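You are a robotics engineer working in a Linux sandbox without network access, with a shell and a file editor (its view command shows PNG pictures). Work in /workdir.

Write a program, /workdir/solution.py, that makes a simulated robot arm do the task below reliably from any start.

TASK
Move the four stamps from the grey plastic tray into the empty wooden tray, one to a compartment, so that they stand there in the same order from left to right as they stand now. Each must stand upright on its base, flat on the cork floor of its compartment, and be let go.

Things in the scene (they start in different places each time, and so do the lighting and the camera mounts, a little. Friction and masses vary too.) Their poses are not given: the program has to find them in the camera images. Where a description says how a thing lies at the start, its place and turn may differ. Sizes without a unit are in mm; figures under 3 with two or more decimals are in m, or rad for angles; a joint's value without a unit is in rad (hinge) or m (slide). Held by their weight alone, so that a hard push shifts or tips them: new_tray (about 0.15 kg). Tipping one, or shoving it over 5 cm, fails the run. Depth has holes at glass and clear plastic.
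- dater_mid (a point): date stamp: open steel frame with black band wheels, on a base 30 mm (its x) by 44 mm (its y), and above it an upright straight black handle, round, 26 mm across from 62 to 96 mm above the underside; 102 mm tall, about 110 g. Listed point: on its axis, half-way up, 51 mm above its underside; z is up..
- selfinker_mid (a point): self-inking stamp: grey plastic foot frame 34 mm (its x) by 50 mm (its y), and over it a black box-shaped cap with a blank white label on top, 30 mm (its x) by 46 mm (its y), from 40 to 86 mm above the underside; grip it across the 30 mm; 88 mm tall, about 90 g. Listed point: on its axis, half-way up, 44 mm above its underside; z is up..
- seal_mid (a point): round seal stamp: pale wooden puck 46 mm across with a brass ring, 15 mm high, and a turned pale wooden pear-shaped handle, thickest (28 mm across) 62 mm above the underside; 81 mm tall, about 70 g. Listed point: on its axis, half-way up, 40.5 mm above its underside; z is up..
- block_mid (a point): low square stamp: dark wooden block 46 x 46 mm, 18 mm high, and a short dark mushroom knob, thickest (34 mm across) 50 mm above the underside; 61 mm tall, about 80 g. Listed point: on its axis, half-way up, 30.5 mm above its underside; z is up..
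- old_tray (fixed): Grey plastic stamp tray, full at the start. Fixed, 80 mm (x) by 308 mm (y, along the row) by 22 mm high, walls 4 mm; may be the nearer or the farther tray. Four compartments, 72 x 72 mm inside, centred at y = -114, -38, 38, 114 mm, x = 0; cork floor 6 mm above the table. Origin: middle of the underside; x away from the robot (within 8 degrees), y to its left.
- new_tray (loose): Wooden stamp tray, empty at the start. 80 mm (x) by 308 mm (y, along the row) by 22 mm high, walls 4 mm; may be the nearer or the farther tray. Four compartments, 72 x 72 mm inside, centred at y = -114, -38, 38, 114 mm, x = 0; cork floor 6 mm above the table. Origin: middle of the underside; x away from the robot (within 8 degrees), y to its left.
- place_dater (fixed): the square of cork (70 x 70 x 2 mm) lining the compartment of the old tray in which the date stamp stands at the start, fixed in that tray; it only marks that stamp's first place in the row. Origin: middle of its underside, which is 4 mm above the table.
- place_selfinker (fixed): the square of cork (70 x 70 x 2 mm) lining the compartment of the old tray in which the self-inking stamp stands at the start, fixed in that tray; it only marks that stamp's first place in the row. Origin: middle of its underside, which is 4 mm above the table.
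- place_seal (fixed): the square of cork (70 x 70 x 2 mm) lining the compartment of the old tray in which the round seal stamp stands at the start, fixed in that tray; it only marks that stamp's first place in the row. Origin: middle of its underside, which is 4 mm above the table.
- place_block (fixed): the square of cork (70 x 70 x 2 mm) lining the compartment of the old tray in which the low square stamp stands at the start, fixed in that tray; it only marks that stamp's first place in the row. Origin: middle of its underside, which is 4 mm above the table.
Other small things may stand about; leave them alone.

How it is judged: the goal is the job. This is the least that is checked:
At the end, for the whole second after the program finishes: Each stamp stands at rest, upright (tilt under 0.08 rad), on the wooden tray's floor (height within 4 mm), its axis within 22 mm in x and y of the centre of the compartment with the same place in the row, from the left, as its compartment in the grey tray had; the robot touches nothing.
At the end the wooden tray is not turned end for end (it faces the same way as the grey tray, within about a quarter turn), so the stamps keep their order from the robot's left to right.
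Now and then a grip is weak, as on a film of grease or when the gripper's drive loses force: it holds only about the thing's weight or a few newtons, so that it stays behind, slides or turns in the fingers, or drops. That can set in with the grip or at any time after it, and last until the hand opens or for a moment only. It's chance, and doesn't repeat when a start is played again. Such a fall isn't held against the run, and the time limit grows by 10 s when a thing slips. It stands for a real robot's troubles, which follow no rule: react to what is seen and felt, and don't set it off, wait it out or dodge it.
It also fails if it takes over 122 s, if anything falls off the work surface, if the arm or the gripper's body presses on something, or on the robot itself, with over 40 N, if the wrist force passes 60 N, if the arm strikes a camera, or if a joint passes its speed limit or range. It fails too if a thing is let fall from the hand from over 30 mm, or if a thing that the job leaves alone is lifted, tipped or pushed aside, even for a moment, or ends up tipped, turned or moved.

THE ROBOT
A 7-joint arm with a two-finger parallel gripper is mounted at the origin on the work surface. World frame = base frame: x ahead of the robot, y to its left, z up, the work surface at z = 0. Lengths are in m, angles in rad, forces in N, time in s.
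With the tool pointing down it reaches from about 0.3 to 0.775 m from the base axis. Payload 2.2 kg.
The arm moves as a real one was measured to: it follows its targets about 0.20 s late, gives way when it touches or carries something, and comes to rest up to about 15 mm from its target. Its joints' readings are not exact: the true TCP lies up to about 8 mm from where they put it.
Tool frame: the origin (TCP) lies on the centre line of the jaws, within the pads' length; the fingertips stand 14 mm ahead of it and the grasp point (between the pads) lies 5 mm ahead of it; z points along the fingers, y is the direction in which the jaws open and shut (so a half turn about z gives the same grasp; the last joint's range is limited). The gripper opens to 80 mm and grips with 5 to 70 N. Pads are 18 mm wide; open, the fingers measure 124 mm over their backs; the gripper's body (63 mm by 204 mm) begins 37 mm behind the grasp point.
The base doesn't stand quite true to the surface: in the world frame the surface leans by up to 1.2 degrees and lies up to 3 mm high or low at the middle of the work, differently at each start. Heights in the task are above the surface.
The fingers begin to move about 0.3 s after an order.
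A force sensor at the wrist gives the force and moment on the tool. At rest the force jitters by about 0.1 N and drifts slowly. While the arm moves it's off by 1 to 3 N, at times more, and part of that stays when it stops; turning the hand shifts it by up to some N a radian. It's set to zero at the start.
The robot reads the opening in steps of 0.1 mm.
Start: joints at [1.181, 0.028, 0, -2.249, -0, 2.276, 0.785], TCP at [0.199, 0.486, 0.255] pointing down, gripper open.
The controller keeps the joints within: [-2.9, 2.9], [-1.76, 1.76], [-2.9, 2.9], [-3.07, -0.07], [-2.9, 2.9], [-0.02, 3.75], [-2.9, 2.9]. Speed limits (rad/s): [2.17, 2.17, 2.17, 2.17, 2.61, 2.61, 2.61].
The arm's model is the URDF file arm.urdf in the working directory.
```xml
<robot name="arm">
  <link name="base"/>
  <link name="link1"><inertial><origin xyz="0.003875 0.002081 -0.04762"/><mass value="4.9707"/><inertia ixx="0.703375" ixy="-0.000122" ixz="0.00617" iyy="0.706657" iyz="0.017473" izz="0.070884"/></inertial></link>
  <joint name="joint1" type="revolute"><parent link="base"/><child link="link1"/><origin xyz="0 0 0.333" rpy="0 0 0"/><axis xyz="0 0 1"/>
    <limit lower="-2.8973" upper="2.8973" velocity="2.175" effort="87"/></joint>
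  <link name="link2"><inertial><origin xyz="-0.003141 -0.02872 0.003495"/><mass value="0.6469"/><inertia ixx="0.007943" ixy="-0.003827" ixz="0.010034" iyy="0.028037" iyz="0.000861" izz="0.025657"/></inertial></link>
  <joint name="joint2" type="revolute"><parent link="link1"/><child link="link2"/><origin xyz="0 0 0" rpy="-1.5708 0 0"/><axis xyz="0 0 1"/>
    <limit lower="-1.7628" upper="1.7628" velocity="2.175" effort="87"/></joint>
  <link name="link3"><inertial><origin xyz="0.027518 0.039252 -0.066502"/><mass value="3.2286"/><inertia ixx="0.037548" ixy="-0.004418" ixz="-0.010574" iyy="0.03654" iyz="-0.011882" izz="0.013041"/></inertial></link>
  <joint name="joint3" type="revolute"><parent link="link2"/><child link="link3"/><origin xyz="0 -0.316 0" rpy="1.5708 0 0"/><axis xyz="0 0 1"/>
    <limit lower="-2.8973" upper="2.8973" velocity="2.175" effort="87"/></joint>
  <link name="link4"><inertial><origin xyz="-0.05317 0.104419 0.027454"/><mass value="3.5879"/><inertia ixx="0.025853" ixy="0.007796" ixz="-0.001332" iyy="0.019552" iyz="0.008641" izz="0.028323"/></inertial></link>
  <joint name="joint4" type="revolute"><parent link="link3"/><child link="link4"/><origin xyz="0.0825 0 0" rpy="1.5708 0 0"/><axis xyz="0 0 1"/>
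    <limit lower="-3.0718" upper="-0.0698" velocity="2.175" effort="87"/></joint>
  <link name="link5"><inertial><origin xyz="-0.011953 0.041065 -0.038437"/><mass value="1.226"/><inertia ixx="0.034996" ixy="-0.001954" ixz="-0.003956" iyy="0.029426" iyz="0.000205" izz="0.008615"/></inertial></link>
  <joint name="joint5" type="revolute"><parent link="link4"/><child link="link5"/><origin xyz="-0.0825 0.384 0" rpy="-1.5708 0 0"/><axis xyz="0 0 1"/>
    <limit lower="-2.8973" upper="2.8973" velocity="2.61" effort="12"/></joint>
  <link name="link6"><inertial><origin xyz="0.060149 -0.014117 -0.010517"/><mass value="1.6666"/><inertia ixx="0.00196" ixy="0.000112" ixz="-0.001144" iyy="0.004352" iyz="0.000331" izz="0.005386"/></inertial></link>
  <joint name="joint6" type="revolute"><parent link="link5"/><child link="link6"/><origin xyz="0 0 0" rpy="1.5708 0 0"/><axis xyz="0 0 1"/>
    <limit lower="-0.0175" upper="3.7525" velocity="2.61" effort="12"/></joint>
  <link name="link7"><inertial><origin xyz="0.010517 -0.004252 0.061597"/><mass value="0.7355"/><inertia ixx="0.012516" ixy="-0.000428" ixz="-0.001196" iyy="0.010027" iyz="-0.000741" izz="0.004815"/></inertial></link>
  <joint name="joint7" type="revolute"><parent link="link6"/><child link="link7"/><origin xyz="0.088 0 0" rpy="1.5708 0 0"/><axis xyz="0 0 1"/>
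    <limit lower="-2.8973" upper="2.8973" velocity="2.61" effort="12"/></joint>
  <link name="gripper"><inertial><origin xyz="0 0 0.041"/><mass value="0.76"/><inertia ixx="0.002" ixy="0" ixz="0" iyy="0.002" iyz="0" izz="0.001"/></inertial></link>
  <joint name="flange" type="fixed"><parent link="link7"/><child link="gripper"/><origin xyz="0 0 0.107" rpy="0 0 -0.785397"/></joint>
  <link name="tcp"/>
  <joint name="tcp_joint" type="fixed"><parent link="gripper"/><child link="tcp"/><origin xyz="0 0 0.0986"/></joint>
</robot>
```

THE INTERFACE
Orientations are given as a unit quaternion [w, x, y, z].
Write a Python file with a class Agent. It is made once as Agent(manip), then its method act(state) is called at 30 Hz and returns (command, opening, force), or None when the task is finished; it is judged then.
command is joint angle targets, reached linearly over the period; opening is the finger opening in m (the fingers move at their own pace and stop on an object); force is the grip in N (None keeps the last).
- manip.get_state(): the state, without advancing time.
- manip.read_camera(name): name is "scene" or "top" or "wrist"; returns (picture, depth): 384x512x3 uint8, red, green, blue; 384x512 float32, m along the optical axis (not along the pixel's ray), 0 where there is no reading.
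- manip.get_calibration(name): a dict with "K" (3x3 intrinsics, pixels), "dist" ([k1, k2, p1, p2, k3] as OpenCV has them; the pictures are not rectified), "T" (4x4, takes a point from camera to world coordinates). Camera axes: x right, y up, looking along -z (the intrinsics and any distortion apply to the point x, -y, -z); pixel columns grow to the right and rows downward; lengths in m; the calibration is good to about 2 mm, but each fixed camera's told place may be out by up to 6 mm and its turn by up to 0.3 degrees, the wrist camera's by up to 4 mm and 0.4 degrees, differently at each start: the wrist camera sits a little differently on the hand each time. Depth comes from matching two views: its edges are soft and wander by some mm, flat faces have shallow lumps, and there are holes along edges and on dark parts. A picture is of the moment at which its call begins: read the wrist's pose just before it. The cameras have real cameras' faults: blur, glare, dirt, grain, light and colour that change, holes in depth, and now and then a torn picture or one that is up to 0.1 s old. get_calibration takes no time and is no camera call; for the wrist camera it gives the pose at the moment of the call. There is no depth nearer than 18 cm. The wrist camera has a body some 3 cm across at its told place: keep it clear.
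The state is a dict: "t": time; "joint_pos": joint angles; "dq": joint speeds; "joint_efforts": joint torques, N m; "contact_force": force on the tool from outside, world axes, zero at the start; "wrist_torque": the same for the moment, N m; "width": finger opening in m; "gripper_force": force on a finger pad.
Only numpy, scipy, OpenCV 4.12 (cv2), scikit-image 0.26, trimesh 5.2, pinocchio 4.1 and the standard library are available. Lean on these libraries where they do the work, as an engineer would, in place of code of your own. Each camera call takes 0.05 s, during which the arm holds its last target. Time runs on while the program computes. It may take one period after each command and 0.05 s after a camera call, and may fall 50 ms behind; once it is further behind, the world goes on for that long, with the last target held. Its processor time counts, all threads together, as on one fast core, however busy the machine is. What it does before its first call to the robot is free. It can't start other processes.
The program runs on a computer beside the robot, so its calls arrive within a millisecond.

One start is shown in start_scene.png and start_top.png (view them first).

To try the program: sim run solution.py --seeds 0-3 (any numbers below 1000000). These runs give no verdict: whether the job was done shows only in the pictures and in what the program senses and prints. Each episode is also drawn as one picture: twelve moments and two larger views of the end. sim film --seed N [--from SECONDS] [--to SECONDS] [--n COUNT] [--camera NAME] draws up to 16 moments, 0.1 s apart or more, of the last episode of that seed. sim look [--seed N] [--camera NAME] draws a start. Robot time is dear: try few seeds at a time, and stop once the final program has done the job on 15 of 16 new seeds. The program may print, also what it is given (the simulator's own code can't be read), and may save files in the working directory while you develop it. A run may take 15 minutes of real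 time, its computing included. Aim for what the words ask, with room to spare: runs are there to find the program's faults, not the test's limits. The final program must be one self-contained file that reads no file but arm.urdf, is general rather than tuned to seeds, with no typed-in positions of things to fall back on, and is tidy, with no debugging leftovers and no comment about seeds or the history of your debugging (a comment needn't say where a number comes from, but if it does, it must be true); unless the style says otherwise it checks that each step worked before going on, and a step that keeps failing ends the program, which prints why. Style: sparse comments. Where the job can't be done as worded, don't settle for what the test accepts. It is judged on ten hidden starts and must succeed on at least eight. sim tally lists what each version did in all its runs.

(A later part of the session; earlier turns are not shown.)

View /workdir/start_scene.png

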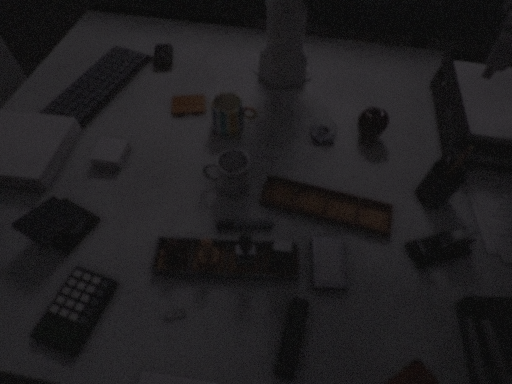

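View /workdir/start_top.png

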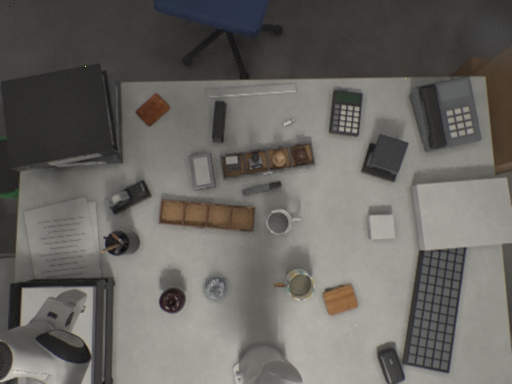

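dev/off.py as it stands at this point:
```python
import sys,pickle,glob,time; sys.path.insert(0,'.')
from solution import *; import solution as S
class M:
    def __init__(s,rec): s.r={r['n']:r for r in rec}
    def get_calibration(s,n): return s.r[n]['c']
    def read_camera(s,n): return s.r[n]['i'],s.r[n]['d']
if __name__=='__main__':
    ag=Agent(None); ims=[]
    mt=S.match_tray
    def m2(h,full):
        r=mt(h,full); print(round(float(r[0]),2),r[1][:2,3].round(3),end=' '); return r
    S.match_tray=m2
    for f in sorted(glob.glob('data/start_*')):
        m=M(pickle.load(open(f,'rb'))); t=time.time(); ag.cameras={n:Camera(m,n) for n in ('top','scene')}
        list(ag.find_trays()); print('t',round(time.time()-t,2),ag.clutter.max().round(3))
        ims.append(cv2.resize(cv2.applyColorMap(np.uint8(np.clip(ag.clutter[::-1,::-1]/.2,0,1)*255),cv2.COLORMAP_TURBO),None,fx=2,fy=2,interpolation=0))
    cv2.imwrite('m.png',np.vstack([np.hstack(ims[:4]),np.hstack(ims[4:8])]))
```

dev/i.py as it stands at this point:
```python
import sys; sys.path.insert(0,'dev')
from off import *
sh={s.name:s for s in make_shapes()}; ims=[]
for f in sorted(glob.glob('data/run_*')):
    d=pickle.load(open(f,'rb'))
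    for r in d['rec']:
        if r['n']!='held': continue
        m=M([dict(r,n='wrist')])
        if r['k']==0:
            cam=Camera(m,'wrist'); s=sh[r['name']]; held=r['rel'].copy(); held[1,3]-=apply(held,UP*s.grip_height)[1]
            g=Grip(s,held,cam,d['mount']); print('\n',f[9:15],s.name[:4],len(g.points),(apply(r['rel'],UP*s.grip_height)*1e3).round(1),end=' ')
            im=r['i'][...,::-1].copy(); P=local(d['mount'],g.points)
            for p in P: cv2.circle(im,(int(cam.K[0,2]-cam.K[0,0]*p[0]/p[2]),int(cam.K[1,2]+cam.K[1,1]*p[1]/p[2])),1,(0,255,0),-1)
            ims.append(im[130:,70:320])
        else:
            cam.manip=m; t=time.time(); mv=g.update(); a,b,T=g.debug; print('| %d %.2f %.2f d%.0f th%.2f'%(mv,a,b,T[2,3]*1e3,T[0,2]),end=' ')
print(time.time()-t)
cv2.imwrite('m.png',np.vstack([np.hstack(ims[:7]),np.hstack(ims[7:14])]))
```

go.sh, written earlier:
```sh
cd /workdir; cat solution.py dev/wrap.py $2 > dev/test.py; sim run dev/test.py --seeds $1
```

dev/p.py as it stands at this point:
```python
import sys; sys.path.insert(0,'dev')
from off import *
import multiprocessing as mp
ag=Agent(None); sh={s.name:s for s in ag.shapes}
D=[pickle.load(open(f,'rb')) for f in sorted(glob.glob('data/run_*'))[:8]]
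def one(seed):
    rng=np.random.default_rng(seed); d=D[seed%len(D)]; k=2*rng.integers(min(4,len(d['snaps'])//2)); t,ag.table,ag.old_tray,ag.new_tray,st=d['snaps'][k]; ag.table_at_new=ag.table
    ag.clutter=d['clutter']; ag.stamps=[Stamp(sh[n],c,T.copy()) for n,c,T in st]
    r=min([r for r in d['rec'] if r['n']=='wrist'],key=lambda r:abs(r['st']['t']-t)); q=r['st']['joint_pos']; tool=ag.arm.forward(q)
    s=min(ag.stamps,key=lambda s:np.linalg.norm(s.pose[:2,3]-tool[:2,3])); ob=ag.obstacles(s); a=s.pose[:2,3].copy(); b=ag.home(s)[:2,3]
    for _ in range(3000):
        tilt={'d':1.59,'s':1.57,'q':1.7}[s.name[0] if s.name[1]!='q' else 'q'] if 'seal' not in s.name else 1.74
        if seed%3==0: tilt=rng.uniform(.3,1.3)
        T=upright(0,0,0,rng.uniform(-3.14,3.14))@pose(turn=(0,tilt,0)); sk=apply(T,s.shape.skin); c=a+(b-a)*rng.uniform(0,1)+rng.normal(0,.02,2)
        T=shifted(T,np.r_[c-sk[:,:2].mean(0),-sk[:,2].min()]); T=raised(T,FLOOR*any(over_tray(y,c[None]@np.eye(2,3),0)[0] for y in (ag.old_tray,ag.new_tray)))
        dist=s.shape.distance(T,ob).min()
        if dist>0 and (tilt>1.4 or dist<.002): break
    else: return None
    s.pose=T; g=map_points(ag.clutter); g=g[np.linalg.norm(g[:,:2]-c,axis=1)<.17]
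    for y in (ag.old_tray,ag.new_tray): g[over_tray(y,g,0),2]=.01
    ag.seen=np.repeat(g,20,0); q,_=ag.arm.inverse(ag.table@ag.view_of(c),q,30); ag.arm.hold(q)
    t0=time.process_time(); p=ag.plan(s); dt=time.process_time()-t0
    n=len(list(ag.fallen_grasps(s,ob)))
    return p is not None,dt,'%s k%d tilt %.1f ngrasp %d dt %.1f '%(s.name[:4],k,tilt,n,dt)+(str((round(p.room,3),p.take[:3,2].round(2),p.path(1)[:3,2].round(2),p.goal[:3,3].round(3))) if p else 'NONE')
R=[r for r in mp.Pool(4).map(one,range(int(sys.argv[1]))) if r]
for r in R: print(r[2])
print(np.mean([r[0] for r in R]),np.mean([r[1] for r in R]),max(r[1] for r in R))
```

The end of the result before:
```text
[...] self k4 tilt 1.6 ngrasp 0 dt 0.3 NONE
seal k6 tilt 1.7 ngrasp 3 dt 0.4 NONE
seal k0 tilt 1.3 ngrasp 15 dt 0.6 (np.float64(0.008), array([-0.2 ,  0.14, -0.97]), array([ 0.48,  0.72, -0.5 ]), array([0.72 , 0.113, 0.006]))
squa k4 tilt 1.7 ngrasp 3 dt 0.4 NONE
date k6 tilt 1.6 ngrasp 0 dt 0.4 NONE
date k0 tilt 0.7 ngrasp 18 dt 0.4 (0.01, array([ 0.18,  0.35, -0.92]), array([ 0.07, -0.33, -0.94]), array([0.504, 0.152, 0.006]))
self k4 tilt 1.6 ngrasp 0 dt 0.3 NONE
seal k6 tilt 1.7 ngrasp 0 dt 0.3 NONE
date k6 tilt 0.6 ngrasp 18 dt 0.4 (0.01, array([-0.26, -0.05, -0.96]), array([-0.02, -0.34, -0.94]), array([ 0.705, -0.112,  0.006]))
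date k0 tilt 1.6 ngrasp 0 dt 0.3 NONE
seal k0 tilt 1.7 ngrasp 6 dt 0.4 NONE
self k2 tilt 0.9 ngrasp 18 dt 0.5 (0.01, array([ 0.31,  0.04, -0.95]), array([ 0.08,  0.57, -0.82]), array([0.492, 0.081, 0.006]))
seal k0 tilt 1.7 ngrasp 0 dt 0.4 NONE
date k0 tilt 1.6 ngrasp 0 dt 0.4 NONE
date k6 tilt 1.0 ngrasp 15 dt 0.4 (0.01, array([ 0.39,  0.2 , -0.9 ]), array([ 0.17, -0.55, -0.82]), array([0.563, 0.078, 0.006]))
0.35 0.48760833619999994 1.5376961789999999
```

```bash
cd /workdir; python - <<'E'
s=open('dev/p.py').read()
s=s.replace("    n=len(list(ag.fallen_grasps(s,ob)))","""    n=len(list(ag.fallen_grasps(s,ob)))
    if tilt>1.4:
        o=[]
        for lean in (60,70,80,90):
          roll=np.arctan2(T[2,1],T[2,0]); best=None
          for ro in (roll+np.pi/2,roll-np.pi/2):
            for sg in (1,-1):
              tk=T@upright(0,0,s.shape.grip_height,ro+np.pi/2)@pose(turn=(0,sg*np.radians(lean),0))@DOWN@pose(-UP*.008)
              if tk[2,2]>-.6: continue
              w=s.shape.grip_widths[1]+.014; B=hand_boxes(w)
              v=[clearance([tk],B[:4],ob),clearance([tk],B[4:5],ob[ob[:,2]<.03]),clearance([tk],B[4:5],ob[ob[:,2]>.03]),clearance([tk],B[5:],ob),apply(tk,BODY_CORNERS)[:,2].min(),apply(tk,[0,0,.014])[2]]
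              if best is None or min(v)>min(best): best=v
          o.append((np.array(best)*1e3).round().astype(int))
        print(s.name[:4],n,*o,flush=True)""").replace("for r in R: print(r[2])","")
open('dev/p2.py','w').write(s)
E
OMP_NUM_THREADS=1 python dev/p2.py 40
```

```text
date 0 [ -4   6 -32   5  23   8] [ -4  14 -32  -2  39   8] [ -5  22 -32  -7  46   7] [ -5  27 -32  -7  53   7]
seal 0 [ -3   3 -26  30  25  10] [ -3  11 -12  -6  27   9] [-3 19  4 30 41  9] [-4 26 18 30 48  8]
squa 0 [ -5   9 -23  -1  16  13] [-5 17 -9 15 36 13] [-4 25  5 19 47 13] [-4 30 16 21 54 12]
squa 3 [ 30   9 -16  30  31  13] [30 17 -4 30 39 13] [30 26  7 30 47 13] [30 30 20 30 54 12]
seal 0 [ -5  -2 -29 -14   7  10] [ -6   4 -21 -13  27   9] [ -5  12 -17  30  41   9] [-5 19 -8 -7 48  8]
squa 9 [ 7  9 13 30 31 13] [ 6 17 15 30 39 13] [ 5 25 22 30 47 13] [ 3 30 30 30 54 12]
seal 0 [12  3  0 30 25 10] [12 11  0 30 33  9] [13 18  0 30 41  9] [12 23  0 28 48  8]
self 0 [ 1 13 10  7 29 11] [ 1 21 22  9 43 11] [ 1 28 30 13 50 11] [ 1 30 30 25 57 11]
squa 2 [10  9 -7 30 31 13] [ 11  17 -11  30  39  13] [ 11  25 -16  30  47  13] [ 11  29 -17  30  54  12]
self 0 [ -6   7 -14   0  29  11] [ -6  14 -10  14  43  11] [-7 22  2 26 50 11] [-7 30  9 30 57 11]
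seal 0 [-3  3 30 30 25 10] [-2 11 30  6 27  9] [ 1 19 30 25 41  9] [ 3 26 30 30 48  8]
seal 0 [-6  3 30 30 25 10] [-5 11 30 30 33  9] [-5 19 30  8 41  9] [-5 26 30 30 48  8]
date 0 [ -5   8 -31  23  23   8] [ -4  17 -25  30  39   8] [ -4  24 -12  23  46   7] [-3 30 -1 30 53  7]
self 0 [ -6  11 -14   7  29  11] [-6 19  0 30 43 11] [-7 28 17 24 50 11] [-7 30 26 30 57 11]
self 0 [ -5   7 -16   7  29  11] [-5 16 -6 19 43 11] [-5 25  2 25 50 11] [-5 30 10 30 57 11]
seal 3 [  7   5 -18  -8   7  10] [ 8 11 -1 30 33  9] [ 9 19 14 30 41  9] [10 26 28 30 48  8]
seal 9 [15  3 30 30 25 10] [20 11 30 30 33  9] [24 19 30 25 41  9] [27 26 25 30 48  8]
squa 3 [  0   9 -14  30  31  13] [ 0 17  2 22 36 13] [ 0 25 19 30 47 13] [ 0 30 30 30 54 12]
date 0 [-1 11 30 30 31  8] [-2 17 30 30 39  8] [-2 24 30 30 46  7] [-3 30 30 30 53  7]
date 0 [ -4  14 -32 -18  23   8] [ -4  19 -23 -17  39   8] [ -4  25 -11  30  46   7] [-3 30 -1 30 53  7]
seal 0 [-3  3 30 30 25 10] [-3 11 30  0 27  9] [-3 19 30 10 41  9] [-3 26 30 24 48  8]
self 0 [-2 13 -3  5 29 11] [-3 21 16 30 43 11] [-3 28 30  5 50 11] [-3 30 30  5 57 11]
date 0 [-3  9 30  1 23  8] [-3 17 30 21 39  8] [-3 24 30 30 46  7] [-3 30 30 30 53  7]
seal 0 [ 11   3 -31  30  25  10] [ 11  11 -31  30  27   9] [ 11  19 -32  30  41   9] [ 13  26 -32  20  48   8]
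date 0 [ -4   4 -31  30  23   8] [ -5  10 -32  30  39   8] [ -4  17 -30  30  46   7] [ -3  23 -20  30  53   7]
seal 6 [ 1  3 30 30 25 10] [ 1 11 30 30 33  9] [ 1 19 30  1 41  9] [ 0 26 30 19 48  8]
0.35 0.4751932440999999 1.544878095
```

```bash
cd /workdir; cat > dev/drop.py <<'E'
_B2=Agent
class Agent(_B2):
    drop_at=None; n=0
    def carry(s,x,p):
        if x.tries==1 and s.state['t']<75:
            u=np.random.default_rng().uniform(.1,.9); s.drop_at=(s.aim()[:2,3],u*np.linalg.norm((p.path(1)-p.path(0))[:2,3])); s.P('will drop at %.2f'%u)
        yield from super().carry(x,p)
    def act(s,st):
        r=super().act(st)
        if r and s.drop_at and np.linalg.norm(s.aim()[:2,3]-s.drop_at[0])>s.drop_at[1]*.7: s.drop_at=None; s.n=6; s.w=st['width']
        if r and s.n>0: s.n-=1; r=(r[0],s.w+.005,r[2])
        return r
E
bash dev/go.sh 8-11 dev/drop.py
```

```text
seed 8: stopped at 132.01 s: out of time (132.01 s, 1.32 s of it while the program computed)
  peaks (forces smoothed over 0.04 s; joint_speed as a share of its limit): {'wrist_N': 4.71, 'joint_speed': 0.58}
  printed:
    [10.3] trays [0.446 0.065] [ 0.675 -0.075] coarse err [-4.  1.] [-1.  9.] cam [1.7 0.1 0. ] twist 0.041 ['squa', 'seal', 'self', 'date']
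    [12.4] look date moved [ 1.1 -0.4  0. ] tilt 0.00 home [-224.6  123.8   -0. ] tray moved [0. 0.]
    [12.4] plan room 0.030 lift 0.042 yaw 92 z
    [17.5] will drop at 0.16
    18.8 s, date stamp: it slipped from the fingers
    [24.3] search (array([ 0.524, -0.133,  0.023]), array([-0.03, -1.  , -0.04]))
    [25.9] search (array([ 0.525, -0.134,  0.022]), array([-0.04, -1.  , -0.03]))
    [25.9] look date moved [-26.4 -19.  -26.7] tilt 1.60 home [-146.7   45.4   16.5] tray moved [0. 0.]
    [25.9] plan room 0.008 lift 0.065 yaw 88 z [ 0.02  0.67 -0.74] [-0.04 -0.77 -0.64] [ 0.669 -0.187  0.005]
    25.9 s, date stamp: it has fallen over
    [37.8] down 3.1 w0 24.6 w 24.6
    [42.3] look date moved [ -5.  -11.8   1.4] tilt 0.00 home [ -6.4 -11.1  -0. ] tray moved [ 0.5 -0.8]
    [45.1] look self moved [-0.1  0.8  0. ] tilt 0.00 home [-231.4  125.6   -0. ] tray moved [0. 0.]
    [45.1] plan room 0.030 lift 0.042 yaw 90 z
    49.3 s, self-inking stamp: it slipped from the fingers
    [52.5] look self moved [ -0.3   0.2 -34.5] tilt 0.00 home [-231.9  125.2   -0. ] tray moved [0. 0.]
    [52.5] plan room 0.030 lift 0.042 yaw 90 z
    [62.3] down 1.7 w0 29.9 w 29.9
    [65.2] look self moved [ 1.1 -0.2  5.8] tilt 0.00 home [ 1.5 -0.1 -0. ] tray moved [-0.2  0.1]
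    [67.9] look seal moved [-1.6  1.1  0. ] tilt 0.00 home [-247.3  125.5   -0. ] tray moved [0. 0.]
    [67.9] plan room 0.023 lift 0.034 yaw 87 z
    [72.5] will drop at 0.65
    74.3 s, seal stamp: it slipped from the fingers
    [79.4] search (array([0.608, 0.015, 0.022]), array([ 0.96, -0.06,  0.27]))
    [79.4] look seal moved [-22.2  25.2 -13.4] tilt 1.30 home [-71.3  46.6  16.2] tray moved [-0.8  0.2]
    [79.4] plan room 0.004 lift 0.065 yaw -7 z [ 0.06 -0.34 -0.94] [-0.26  0.95 -0.17] [ 0.451 -0.048  0.006]
    79.4 s, seal stamp: it has fallen over
    [97.9] down -2.1 w0 26.0 w 26.0
    [103.5] look seal moved [ 7.7 -4.6 -0. ] tilt 0.00 home [-216.6  -29.1   -0. ] tray moved [0. 0.]
    [103.5] plan room 0.024 lift 0.034 yaw 87 z
    [112.3] down -0.7 w0 26.4 w 26.4
    [115.2] look seal moved [ 1.6 -0.8  1.7] tilt 0.00 home [ 0.8 -0.4 -0. ] tray moved [ 0.8 -0.3]
    [117.7] look squa moved [-2.1  2.1  0. ] tilt 0.00 home [-246.1  122.5   -0. ] tray moved [0. 0.]
    [117.7] plan room 0.018 lift 0.034 yaw 98 z
    [126.7] down 1.3 w0 32.3 w 32.3
    [129.7] look squa moved [ 1.3 -0.6  5.9] tilt 0.00 home [ 1.1 -1.4 -0. ] tray moved [-0.9  1. ]
seed 9: ran (115.08 s, 1.47 s of it while the program computed)
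  peaks (forces smoothed over 0.04 s; joint_speed as a share of its limit): {'wrist_N': 5.39, 'joint_speed': 0.58}
  printed:
    [8.2] trays [0.641 0.095] [0.534 0.004] coarse err [-7. 11.] [-8. 10.] cam [-0.2 -2.8  0. ] twist 0.025 ['self', 'squa', 'seal', 'date']
    [10.0] look date moved [-2.1 -0.3  0. ] tilt 0.00 home [112.   78.9  -0. ] tray moved [0. 0.]
    [10.0] plan room 0.030 lift 0.042 yaw 83 z
    [14.7] will drop at 0.83
    16.3 s, date stamp: it shifted in the fingers
    16.4 s, date stamp: it slipped from the fingers
    [20.0] look date moved [ -0.3 -13.6 -21.6] tilt 0.00 home [ 1.4  3.4 -0. ] tray moved [0.2 0.2]
    [21.8] look seal moved [-1.9 -0.   0. ] tilt 0.00 home [112.   73.2  -0. ] tray moved [0. 0.]
    [21.8] plan room 0.028 lift 0.034 yaw 97 z
    [26.4] will drop at 0.42
    27.6 s, seal stamp: it slipped from the fingers
    [30.9] search (array([ 0.558, -0.018,  0.016]), array([-0.44, -0.05,  0.9 ]))
    [30.9] look seal moved [ 15.2  13.5 -26. ] tilt 0.46 home [23.2 13.1 10.1] tray moved [0.1 0.3]
    [30.9] plan room 0.009 lift 0.065 yaw -16 z [ 0.44  0.05 -0.9 ] [ 0.  0. -1.] [ 0.537 -0.033  0.006]
    30.9 s, seal stamp: it has fallen over
    [46.7] down -0.0 w0 26.0 w 26.0
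    [52.7] look seal moved [ 1.1 -0.  -0. ] tilt 0.00 home [ 1.1 -0.  -0. ] tray moved [-0.1 -0.1]
    [54.7] look squa moved [-1.3  0.7  0. ] tilt 0.00 home [114.   75.7  -0. ] tray moved [0. 0.]
    [54.7] plan room 0.024 lift 0.034 yaw 96 z
    [59.2] will drop at 0.67
    60.5 s, square stamp: it slipped from the fingers
    [64.1] search (array([0.548, 0.055, 0.015]), array([-0.41, -0.03,  0.91]))
    [64.1] look squa moved [ 17.9  13.2 -24.8] tilt 0.42 home [20.  10.2  9.3] tray moved [-0.  0.]
    [64.1] plan room 0.010 lift 0.065 yaw 4 z [ 0.41  0.03 -0.91] [-0.  0. -1.] [0.529 0.043 0.006]
    64.1 s, square stamp: it has fallen over
    78.4 s, square stamp: it shifted in the fingers
    [81.5] down -6.4 w0 31.8 w 31.8
    [85.7] search (array([0.528, 0.02 , 0.015]), array([-0.02,  0.37,  0.93]))
    [85.7] look squa moved [ -1.2 -23.    8.5] tilt 0.38 home [ -3.3 -22.4   8.5] tray moved [-0.4 -0.5]
    [85.7] plan room 0.010 lift 0.065 yaw 93 z [ 0.02 -0.37 -0.93] [-0.  0. -1.] [0.529 0.042 0.006]
    85.7 s, square stamp: it has fallen over
    [95.4] down -1.2 w0 31.8 w 31.8
    [98.5] look squa moved [ 1.  1. -0.] tilt 0.00 home [ 0.4  0.7 -0. ] tray moved [0.8 0.4]
    [100.4] look self moved [-0.6  0.3  0. ] tilt 0.00 home [118.8  80.2  -0. ] tray moved [0. 0.]
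    [100.4] plan room 0.030 lift 0.042 yaw 103 z
    [108.9] down 0.5 w0 29.9 w 29.9
    [111.4] look self moved [ 0.1  0.9 -0.5] tilt 0.00 home [-0.4 -0.2  0. ] tray moved [-0.1  1.1]
    All four stamps stand in the wooden tray at 113.6 s.
    dump 938023
seed 10: stopped at 122.01 s: out of time (122.01 s, 1.78 s of it while the program computed)
  peaks (forces smoothed over 0.04 s; joint_speed as a share of its limit): {'wrist_N': 5.81, 'joint_speed': 0.58}
  printed:
    [8.5] trays [0.439 0.015] [ 0.647 -0.012] coarse err [-5.  7.] [-5. 14.] cam [3.3 2.9 0. ] twist 0.043 ['seal', 'date', 'self', 'squa']
    [10.5] look squa moved [0.8 0.1 0. ] tilt 0.00 home [-227.9   44.6   -0. ] tray moved [0. 0.]
    [10.5] plan room 0.018 lift 0.034 yaw 89 z
    [15.3] will drop at 0.16
    16.5 s, square stamp: it slipped from the fingers
    [22.1] search (array([ 0.501, -0.115,  0.   ]), array([0., 0., 1.]))
    [22.1] look squa moved [-36.4  -3.9 -42.9] tilt 0.00 home [-154.1   20.7   -5.6] tray moved [0. 0.]
    [22.1] plan room 0.018 lift 0.040 yaw 116 z
    [30.5] down 0.4 w0 32.3 w 32.3
    [33.4] look squa moved [ 1.7 -1.   0.5] tilt 0.00 home [ 1.4 -0.8 -0. ] tray moved [ 0.4 -0.3]
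    [35.8] look self moved [ 0.4 -0.5  0. ] tilt 0.00 home [-219.2   39.9   -0. ] tray moved [0. 0.]
    [35.8] plan room 0.029 lift 0.042 yaw 85 z
    [40.4] will drop at 0.46
    41.9 s, self-inking stamp: it slipped from the fingers
    [46.9] search (array([ 0.558, -0.032, -0.   ]), array([0., 0., 1.]))
    [46.9] look self moved [-44.5  12.7 -46.8] tilt 0.00 home [-91.1  24.1  -6.1] tray moved [-0.3 -0.5]
    [46.9] plan room 0.030 lift 0.048 yaw 86 z
    [55.4] down -0.8 w0 29.9 w 29.9
    [58.2] look self moved [ 2.5 -0.4 -0. ] tilt 0.00 home [ 2.  -1.1 -0. ] tray moved [0.4 0.5]
    [60.2] look date moved [-1.3  1.   0. ] tilt 0.00 home [-202.5   43.4   -0. ] tray moved [0. 0.]
    [60.2] plan room 0.030 lift 0.042 yaw 87 z
    [64.9] will drop at 0.84
    [67.5] down 39.1 w0 24.7 w 21.5
    67.5 s, date stamp: it met something 39 mm above the floor
    [70.7] down 39.5 w0 24.7 w 21.5
    [73.5] search (array([0.631, 0.033, 0.02 ]), array([0.98, 0.05, 0.17]))
    [73.5] look date moved [-12.2   4.1  13.7] tilt 1.40 home [-12.5   6.2  13.7] tray moved [ 0.6 -1.2]
    [73.5] plan room 0.009 lift 0.105 yaw 10 z [-0.2   0.31 -0.93] [-0.22  0.91 -0.34] [0.443 0.054 0.006]
    73.5 s, date stamp: it has fallen over
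    [89.0] down 3.9 w0 24.7 w 24.7
    [94.6] look date moved [ 5.4 -1.  -0. ] tilt 0.00 home [-193.8   38.7   -0. ] tray moved [0. 0.]
    [94.6] plan room 0.015 lift 0.042 yaw 170 z
    [104.3] down 0.2 w0 24.7 w 24.7
    [107.4] look date moved [ 4.2 -0.8  1.6] tilt 0.00 home [ 3.8 -0.8 -0. ] tray moved [ 0.3 -0.2]
    [109.4] look seal moved [-1.7  2.6  0. ] tilt 0.00 home [-189.4   36.6   -0. ] tray moved [0. 0.]
    [109.4] plan room 0.030 lift 0.034 yaw 94 z
    [117.7] down 1.0 w0 26.3 w 26.3
    [120.7] look seal moved [ 2.5 -0.2  2.6] tilt 0.00 home [ 3.2 -1.4 -0. ] tray moved [-0.7  1. ]
seed 11: ran (90.08 s, 2.27 s of it while the program computed)
  peaks (forces smoothed over 0.04 s; joint_speed as a share of its limit): {'wrist_N': 4.73, 'joint_speed': 0.57}
  printed:
    [8.9] trays [ 0.447 -0.052] [0.666 0.095] coarse err [-9.  2.] [-12.  11.] cam [ 3.8 -2.4  0. ] twist 0.042 ['self', 'seal', 'date', 'squa']
    [10.7] look self moved [-1.2  2.4  0. ] tilt 0.00 home [-197.5 -175.1   -0. ] tray moved [0. 0.]
    [10.7] plan room 0.030 lift 0.042 yaw 93 z
    [15.4] will drop at 0.54
    17.1 s, self-inking stamp: it slipped from the fingers
    [22.1] search (array([0.604, 0.12 , 0.047]), array([ 0.92,  0.24, -0.3 ]))
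    [22.1] look self moved [-20.6 -49.7   0.8] tilt 1.88 home [ -62.5 -101.7   41.2] tray moved [-0.7 -1. ]
    22.1 s, self-inking stamp: no clear way to move it yet
    [24.6] look seal moved [-0.4  3.2  0. ] tilt 0.00 home [-196.3 -180.9   -0. ] tray moved [0. 0.]
    24.6 s, seal stamp: no clear way to move it yet
    [25.9] look date moved [0.5 0.3 0. ] tilt 0.00 home [-199.5 -174.5   -0. ] tray moved [0. 0.]
    [25.9] plan room 0.023 lift 0.042 yaw 72 z
    [30.5] will drop at 0.60
    32.3 s, date stamp: it slipped from the fingers
    [37.0] search (array([ 0.582,  0.011, -0.   ]), array([0., 0., 1.]))
    [37.0] look date moved [-33.8 -23.  -50.2] tilt 0.00 home [-72.5 -59.3  -6.3] tray moved [-0.5 -0. ]
    [37.0] plan room 0.024 lift 0.048 yaw 83 z
    41.4 s, date stamp: it slipped from the fingers
    [44.9] search (array([ 0.584,  0.011, -0.   ]), array([0., 0., 1.]))
    [44.9] look date moved [  1.2  -2.5 -32.3] tilt 0.00 home [-70.6 -59.5  -6.2] tray moved [0. 0.]
    [44.9] plan room 0.024 lift 0.048 yaw 83 z
    [53.2] down -0.6 w0 24.9 w 24.9
    [55.6] look date moved [ 1.1 -0.4  0.2] tilt 0.00 home [ 0.5 -0.3 -0. ] tray moved [ 0.6 -0.1]
    [56.9] search (array([0.605, 0.12 , 0.046]), array([ 0.93,  0.24, -0.29]))
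    [56.9] look self moved [ 0.6  0.  -1.1] tilt 1.86 home [ -62.6 -100.7   40.1] tray moved [-1.8  0. ]
    56.9 s, self-inking stamp: no clear way to move it yet
    [59.2] look seal moved [-0.2 -0.1  0. ] tilt 0.00 home [-198.  -179.4   -0. ] tray moved [0. 0.]
    59.2 s, seal stamp: no clear way to move it yet
    [61.1] look squa moved [ 0.6 -0.9  0. ] tilt 0.00 home [-195.5 -180.9   -0. ] tray moved [0. 0.]
    [61.1] plan room 0.015 lift 0.034 yaw 74 z
    [65.8] will drop at 0.74
    68.2 s, square stamp: it slipped from the fingers
    [73.5] search (array([ 0.55, -0.06, -0.  ]), array([0., 0., 1.]))
    [73.5] look squa moved [-27.4 -17.4 -44.6] tilt 0.00 home [-96.7 -56.7  -6. ] tray moved [0. 0.]
    [73.5] plan room 0.012 lift 0.040 yaw 100 z
    [81.7] down -0.2 w0 32.3 w 32.3
    [84.7] look squa moved [ 1.7 -1.1  0.7] tilt 0.00 home [ 1.2 -0.6 -0. ] tray moved [ 1.2 -0.4]
    [86.4] search (array([0.605, 0.119, 0.046]), array([ 0.93,  0.24, -0.29]))
    [86.4] look self moved [ 0.3 -0.2  0.1] tilt 1.86 home [ -62.9 -100.6   40.2] tray moved [-2.2  1.3]
    86.4 s, self-inking stamp: no clear way to move it yet
    [88.7] look seal moved [0.2 0.1 0. ] tilt 0.00 home [-199.1 -178.6   -0. ] tray moved [0. 0.]
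    88.7 s, seal stamp: no clear way to move it yet
    Stopped at 88.7 s: the hand has no room to move the self-inking stamp, seal stamp
    dump 910489
seed 8 drawn, picture: /workdir/pics/film_23_8.png
seed 9 drawn, picture: /workdir/pics/film_23_9.png
seed 10 drawn, picture: /workdir/pics/film_23_10.png
seed 11 drawn, picture: /workdir/pics/film_23_11.png
4 run
```

```bash
cd /workdir; cat > dev/i.py <<'E'
import sys; sys.path.insert(0,'dev')
from off import *
sh={s.name:s for s in make_shapes()}; arm=Arm()
sig=float(sys.argv[1])
if sig:
    p0=Camera.picture
    def pic(s): p=p0(s); return p-cv2.GaussianBlur(p,(0,0),sig)
    Camera.picture=pic
ims=[]
for f in sorted(glob.glob('data/run_*')):
    d=pickle.load(open(f,'rb')); arm.twist=d['twist']; g=None
    for r in d['rec']:
        if r['n']!='wrist': continue
        if r['st']['gripper_force']<1 or r['st']['width']>.048: g=None; continue
        m=M([r]); t=r['st']['t']
        if g is None:
            sn=[x for x in d['snaps'] if x[0]<t][-1]; tool=np.linalg.inv(sn[1])@arm.forward(r['st']['joint_pos'])
            n,c,T=min(sn[4],key=lambda x:np.linalg.norm(apply(x[2],UP*sh[x[0]].grip_height)-tool[:3,3])); s=sh[n]
            cam=Camera(m,'wrist'); held=np.linalg.inv(tool)@T; held[1,3]-=apply(held,UP*s.grip_height)[1]
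            g=Grip(s,held,0,cam,d['mount']); print('\n',f[9:15],'%5.1f'%t,n[:4],len(g.points),end=' '); r0=r
        else:
            cam.manip=m; p=cam.picture(); a,_=g.match(p,[(0,0)]); b,(sl,th)=g.match(p,g.SLIPS); print('| %.2f %.2f d%2.0f th%5.2f'%(a,b,sl*1e3,th),end=' ')
            if b>a+.1 and len(ims)<6: ims.append(np.vstack([r0['i'][100:,50:350,::-1],r['i'][100:,50:350,::-1]]))
if ims and not sig: cv2.imwrite('n.png',np.hstack(ims))
E
python dev/i.py 0 > a.txt; python dev/i.py 8 > b.txt; paste a.txt <(cut -c22- b.txt)
```

```bash
cd /workdir; python - <<'E'
import pickle,cv2,numpy as np
d=pickle.load(open('data/run_910489.pkl','rb')); W=[r for r in d['rec'] if r['n']=='wrist']
cv2.imwrite('m.png',np.hstack([min(W,key=lambda r:abs(r['st']['t']-t))['i'][...,::-1] for t in (21.5,86)]))
E
```

View /workdir/m.png

View /workdir/n.png

```text
	
 910489  14.4 self 190 | 0.98 0.98 d 0 th 0.00 	0 | 0.97 0.97 d 0 th 0.00 
 910489  29.5 date 171 | 0.96 0.96 d 0 th 0.00 	1 | 0.85 0.85 d 0 th 0.00 
 910489  40.8 date 176 	6 
 910489  48.8 date 175 | 0.99 0.99 d 0 th 0.00 | 0.77 0.78 d-2 th 0.00 	5 | 0.93 0.93 d 0 th 0.00 | 0.76 0.76 d 0 th 0.00 
 910489  64.9 squa 293 | 0.98 0.98 d 0 th 0.00 	3 | 0.90 0.90 d 0 th 0.00 
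 910489  77.3 squa 279 | 0.98 0.98 d 0 th 0.00 | 0.92 0.92 d 0 th 0.00 	9 | 0.93 0.93 d 0 th 0.00 | 0.91 0.91 d 0 th 0.00 
 927818  12.5 date 175 | 0.89 0.89 d 0 th 0.00 | 0.92 0.92 d 0 th 0.00 	5 | 0.85 0.85 d 0 th 0.00 | 0.82 0.82 d 0 th 0.00 
 927818  25.6 self 186 | 0.91 0.98 d 2 th 0.00 | 0.92 0.98 d 2 th 0.00 	6 | 0.58 0.92 d 2 th 0.00 | 0.63 0.92 d 2 th 0.00 
 927818  39.0 squa 282 | 1.00 1.00 d 0 th 0.00 | 0.96 0.96 d 0 th 0.00 	2 | 0.92 0.92 d 0 th 0.00 | 0.93 0.93 d 0 th 0.00 
 927818  52.6 seal 255 | 0.99 0.99 d 0 th 0.00 | 0.98 0.98 d 0 th 0.00 	5 | 0.91 0.91 d 0 th 0.00 | 0.94 0.94 d 0 th 0.00 
 933029  15.6 seal 264 | 0.96 0.96 d 0 th 0.00 | 0.94 0.94 d 0 th 0.00 	4 | 0.91 0.91 d 0 th 0.00 | 0.92 0.92 d 0 th 0.00 
 933029  28.3 squa 293 | 0.93 0.93 d 0 th 0.00 | 0.78 0.81 d 2 th-0.04 	3 | 0.90 0.90 d 0 th 0.00 | 0.75 0.75 d 0 th 0.00 
 933029  40.9 self 183 | 0.97 0.97 d 0 th 0.00 | 0.96 0.96 d 0 th 0.00 	3 | 0.95 0.95 d 0 th 0.00 | 0.92 0.92 d 0 th 0.00 
 933029  53.4 date 181 | 0.97 0.97 d 0 th 0.00 | 0.93 0.93 d 0 th 0.00 	1 | 0.91 0.91 d 0 th 0.00 | 0.88 0.88 d 0 th 0.00 
 938023  13.6 date 175 | 0.99 0.99 d 0 th 0.00 	5 | 0.93 0.93 d 0 th 0.00 
 938023  25.4 seal 262 | 0.99 0.99 d 0 th 0.00 	2 | 0.97 0.97 d 0 th 0.00 
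 938023  38.4 seal 262 | 0.31 0.34 d30 th 0.60 	2 | 0.57 0.57 d-2 th 0.00 
 938023  58.3 squa 286 | 0.84 0.84 d 0 th 0.00 	6 | 0.93 0.93 d 0 th 0.00 
 938023  72.7 squa 282 | 0.36 0.71 d16 th 0.40 | 0.41 0.69 d16 th 0.40 	2 | 0.75 0.75 d 0 th 0.00 | 0.75 0.75 d 0 th 0.00 
 938023  90.6 squa 279 | 0.71 0.72 d 2 th 0.00 	9 | 0.45 0.45 d 0 th 0.00 
 938023 104.4 self 185 | 0.99 0.99 d 0 th 0.00 | 0.99 0.99 d 0 th 0.00 	5 | 0.97 0.97 d 0 th 0.00 | 0.98 0.98 d 0 th 0.00
```

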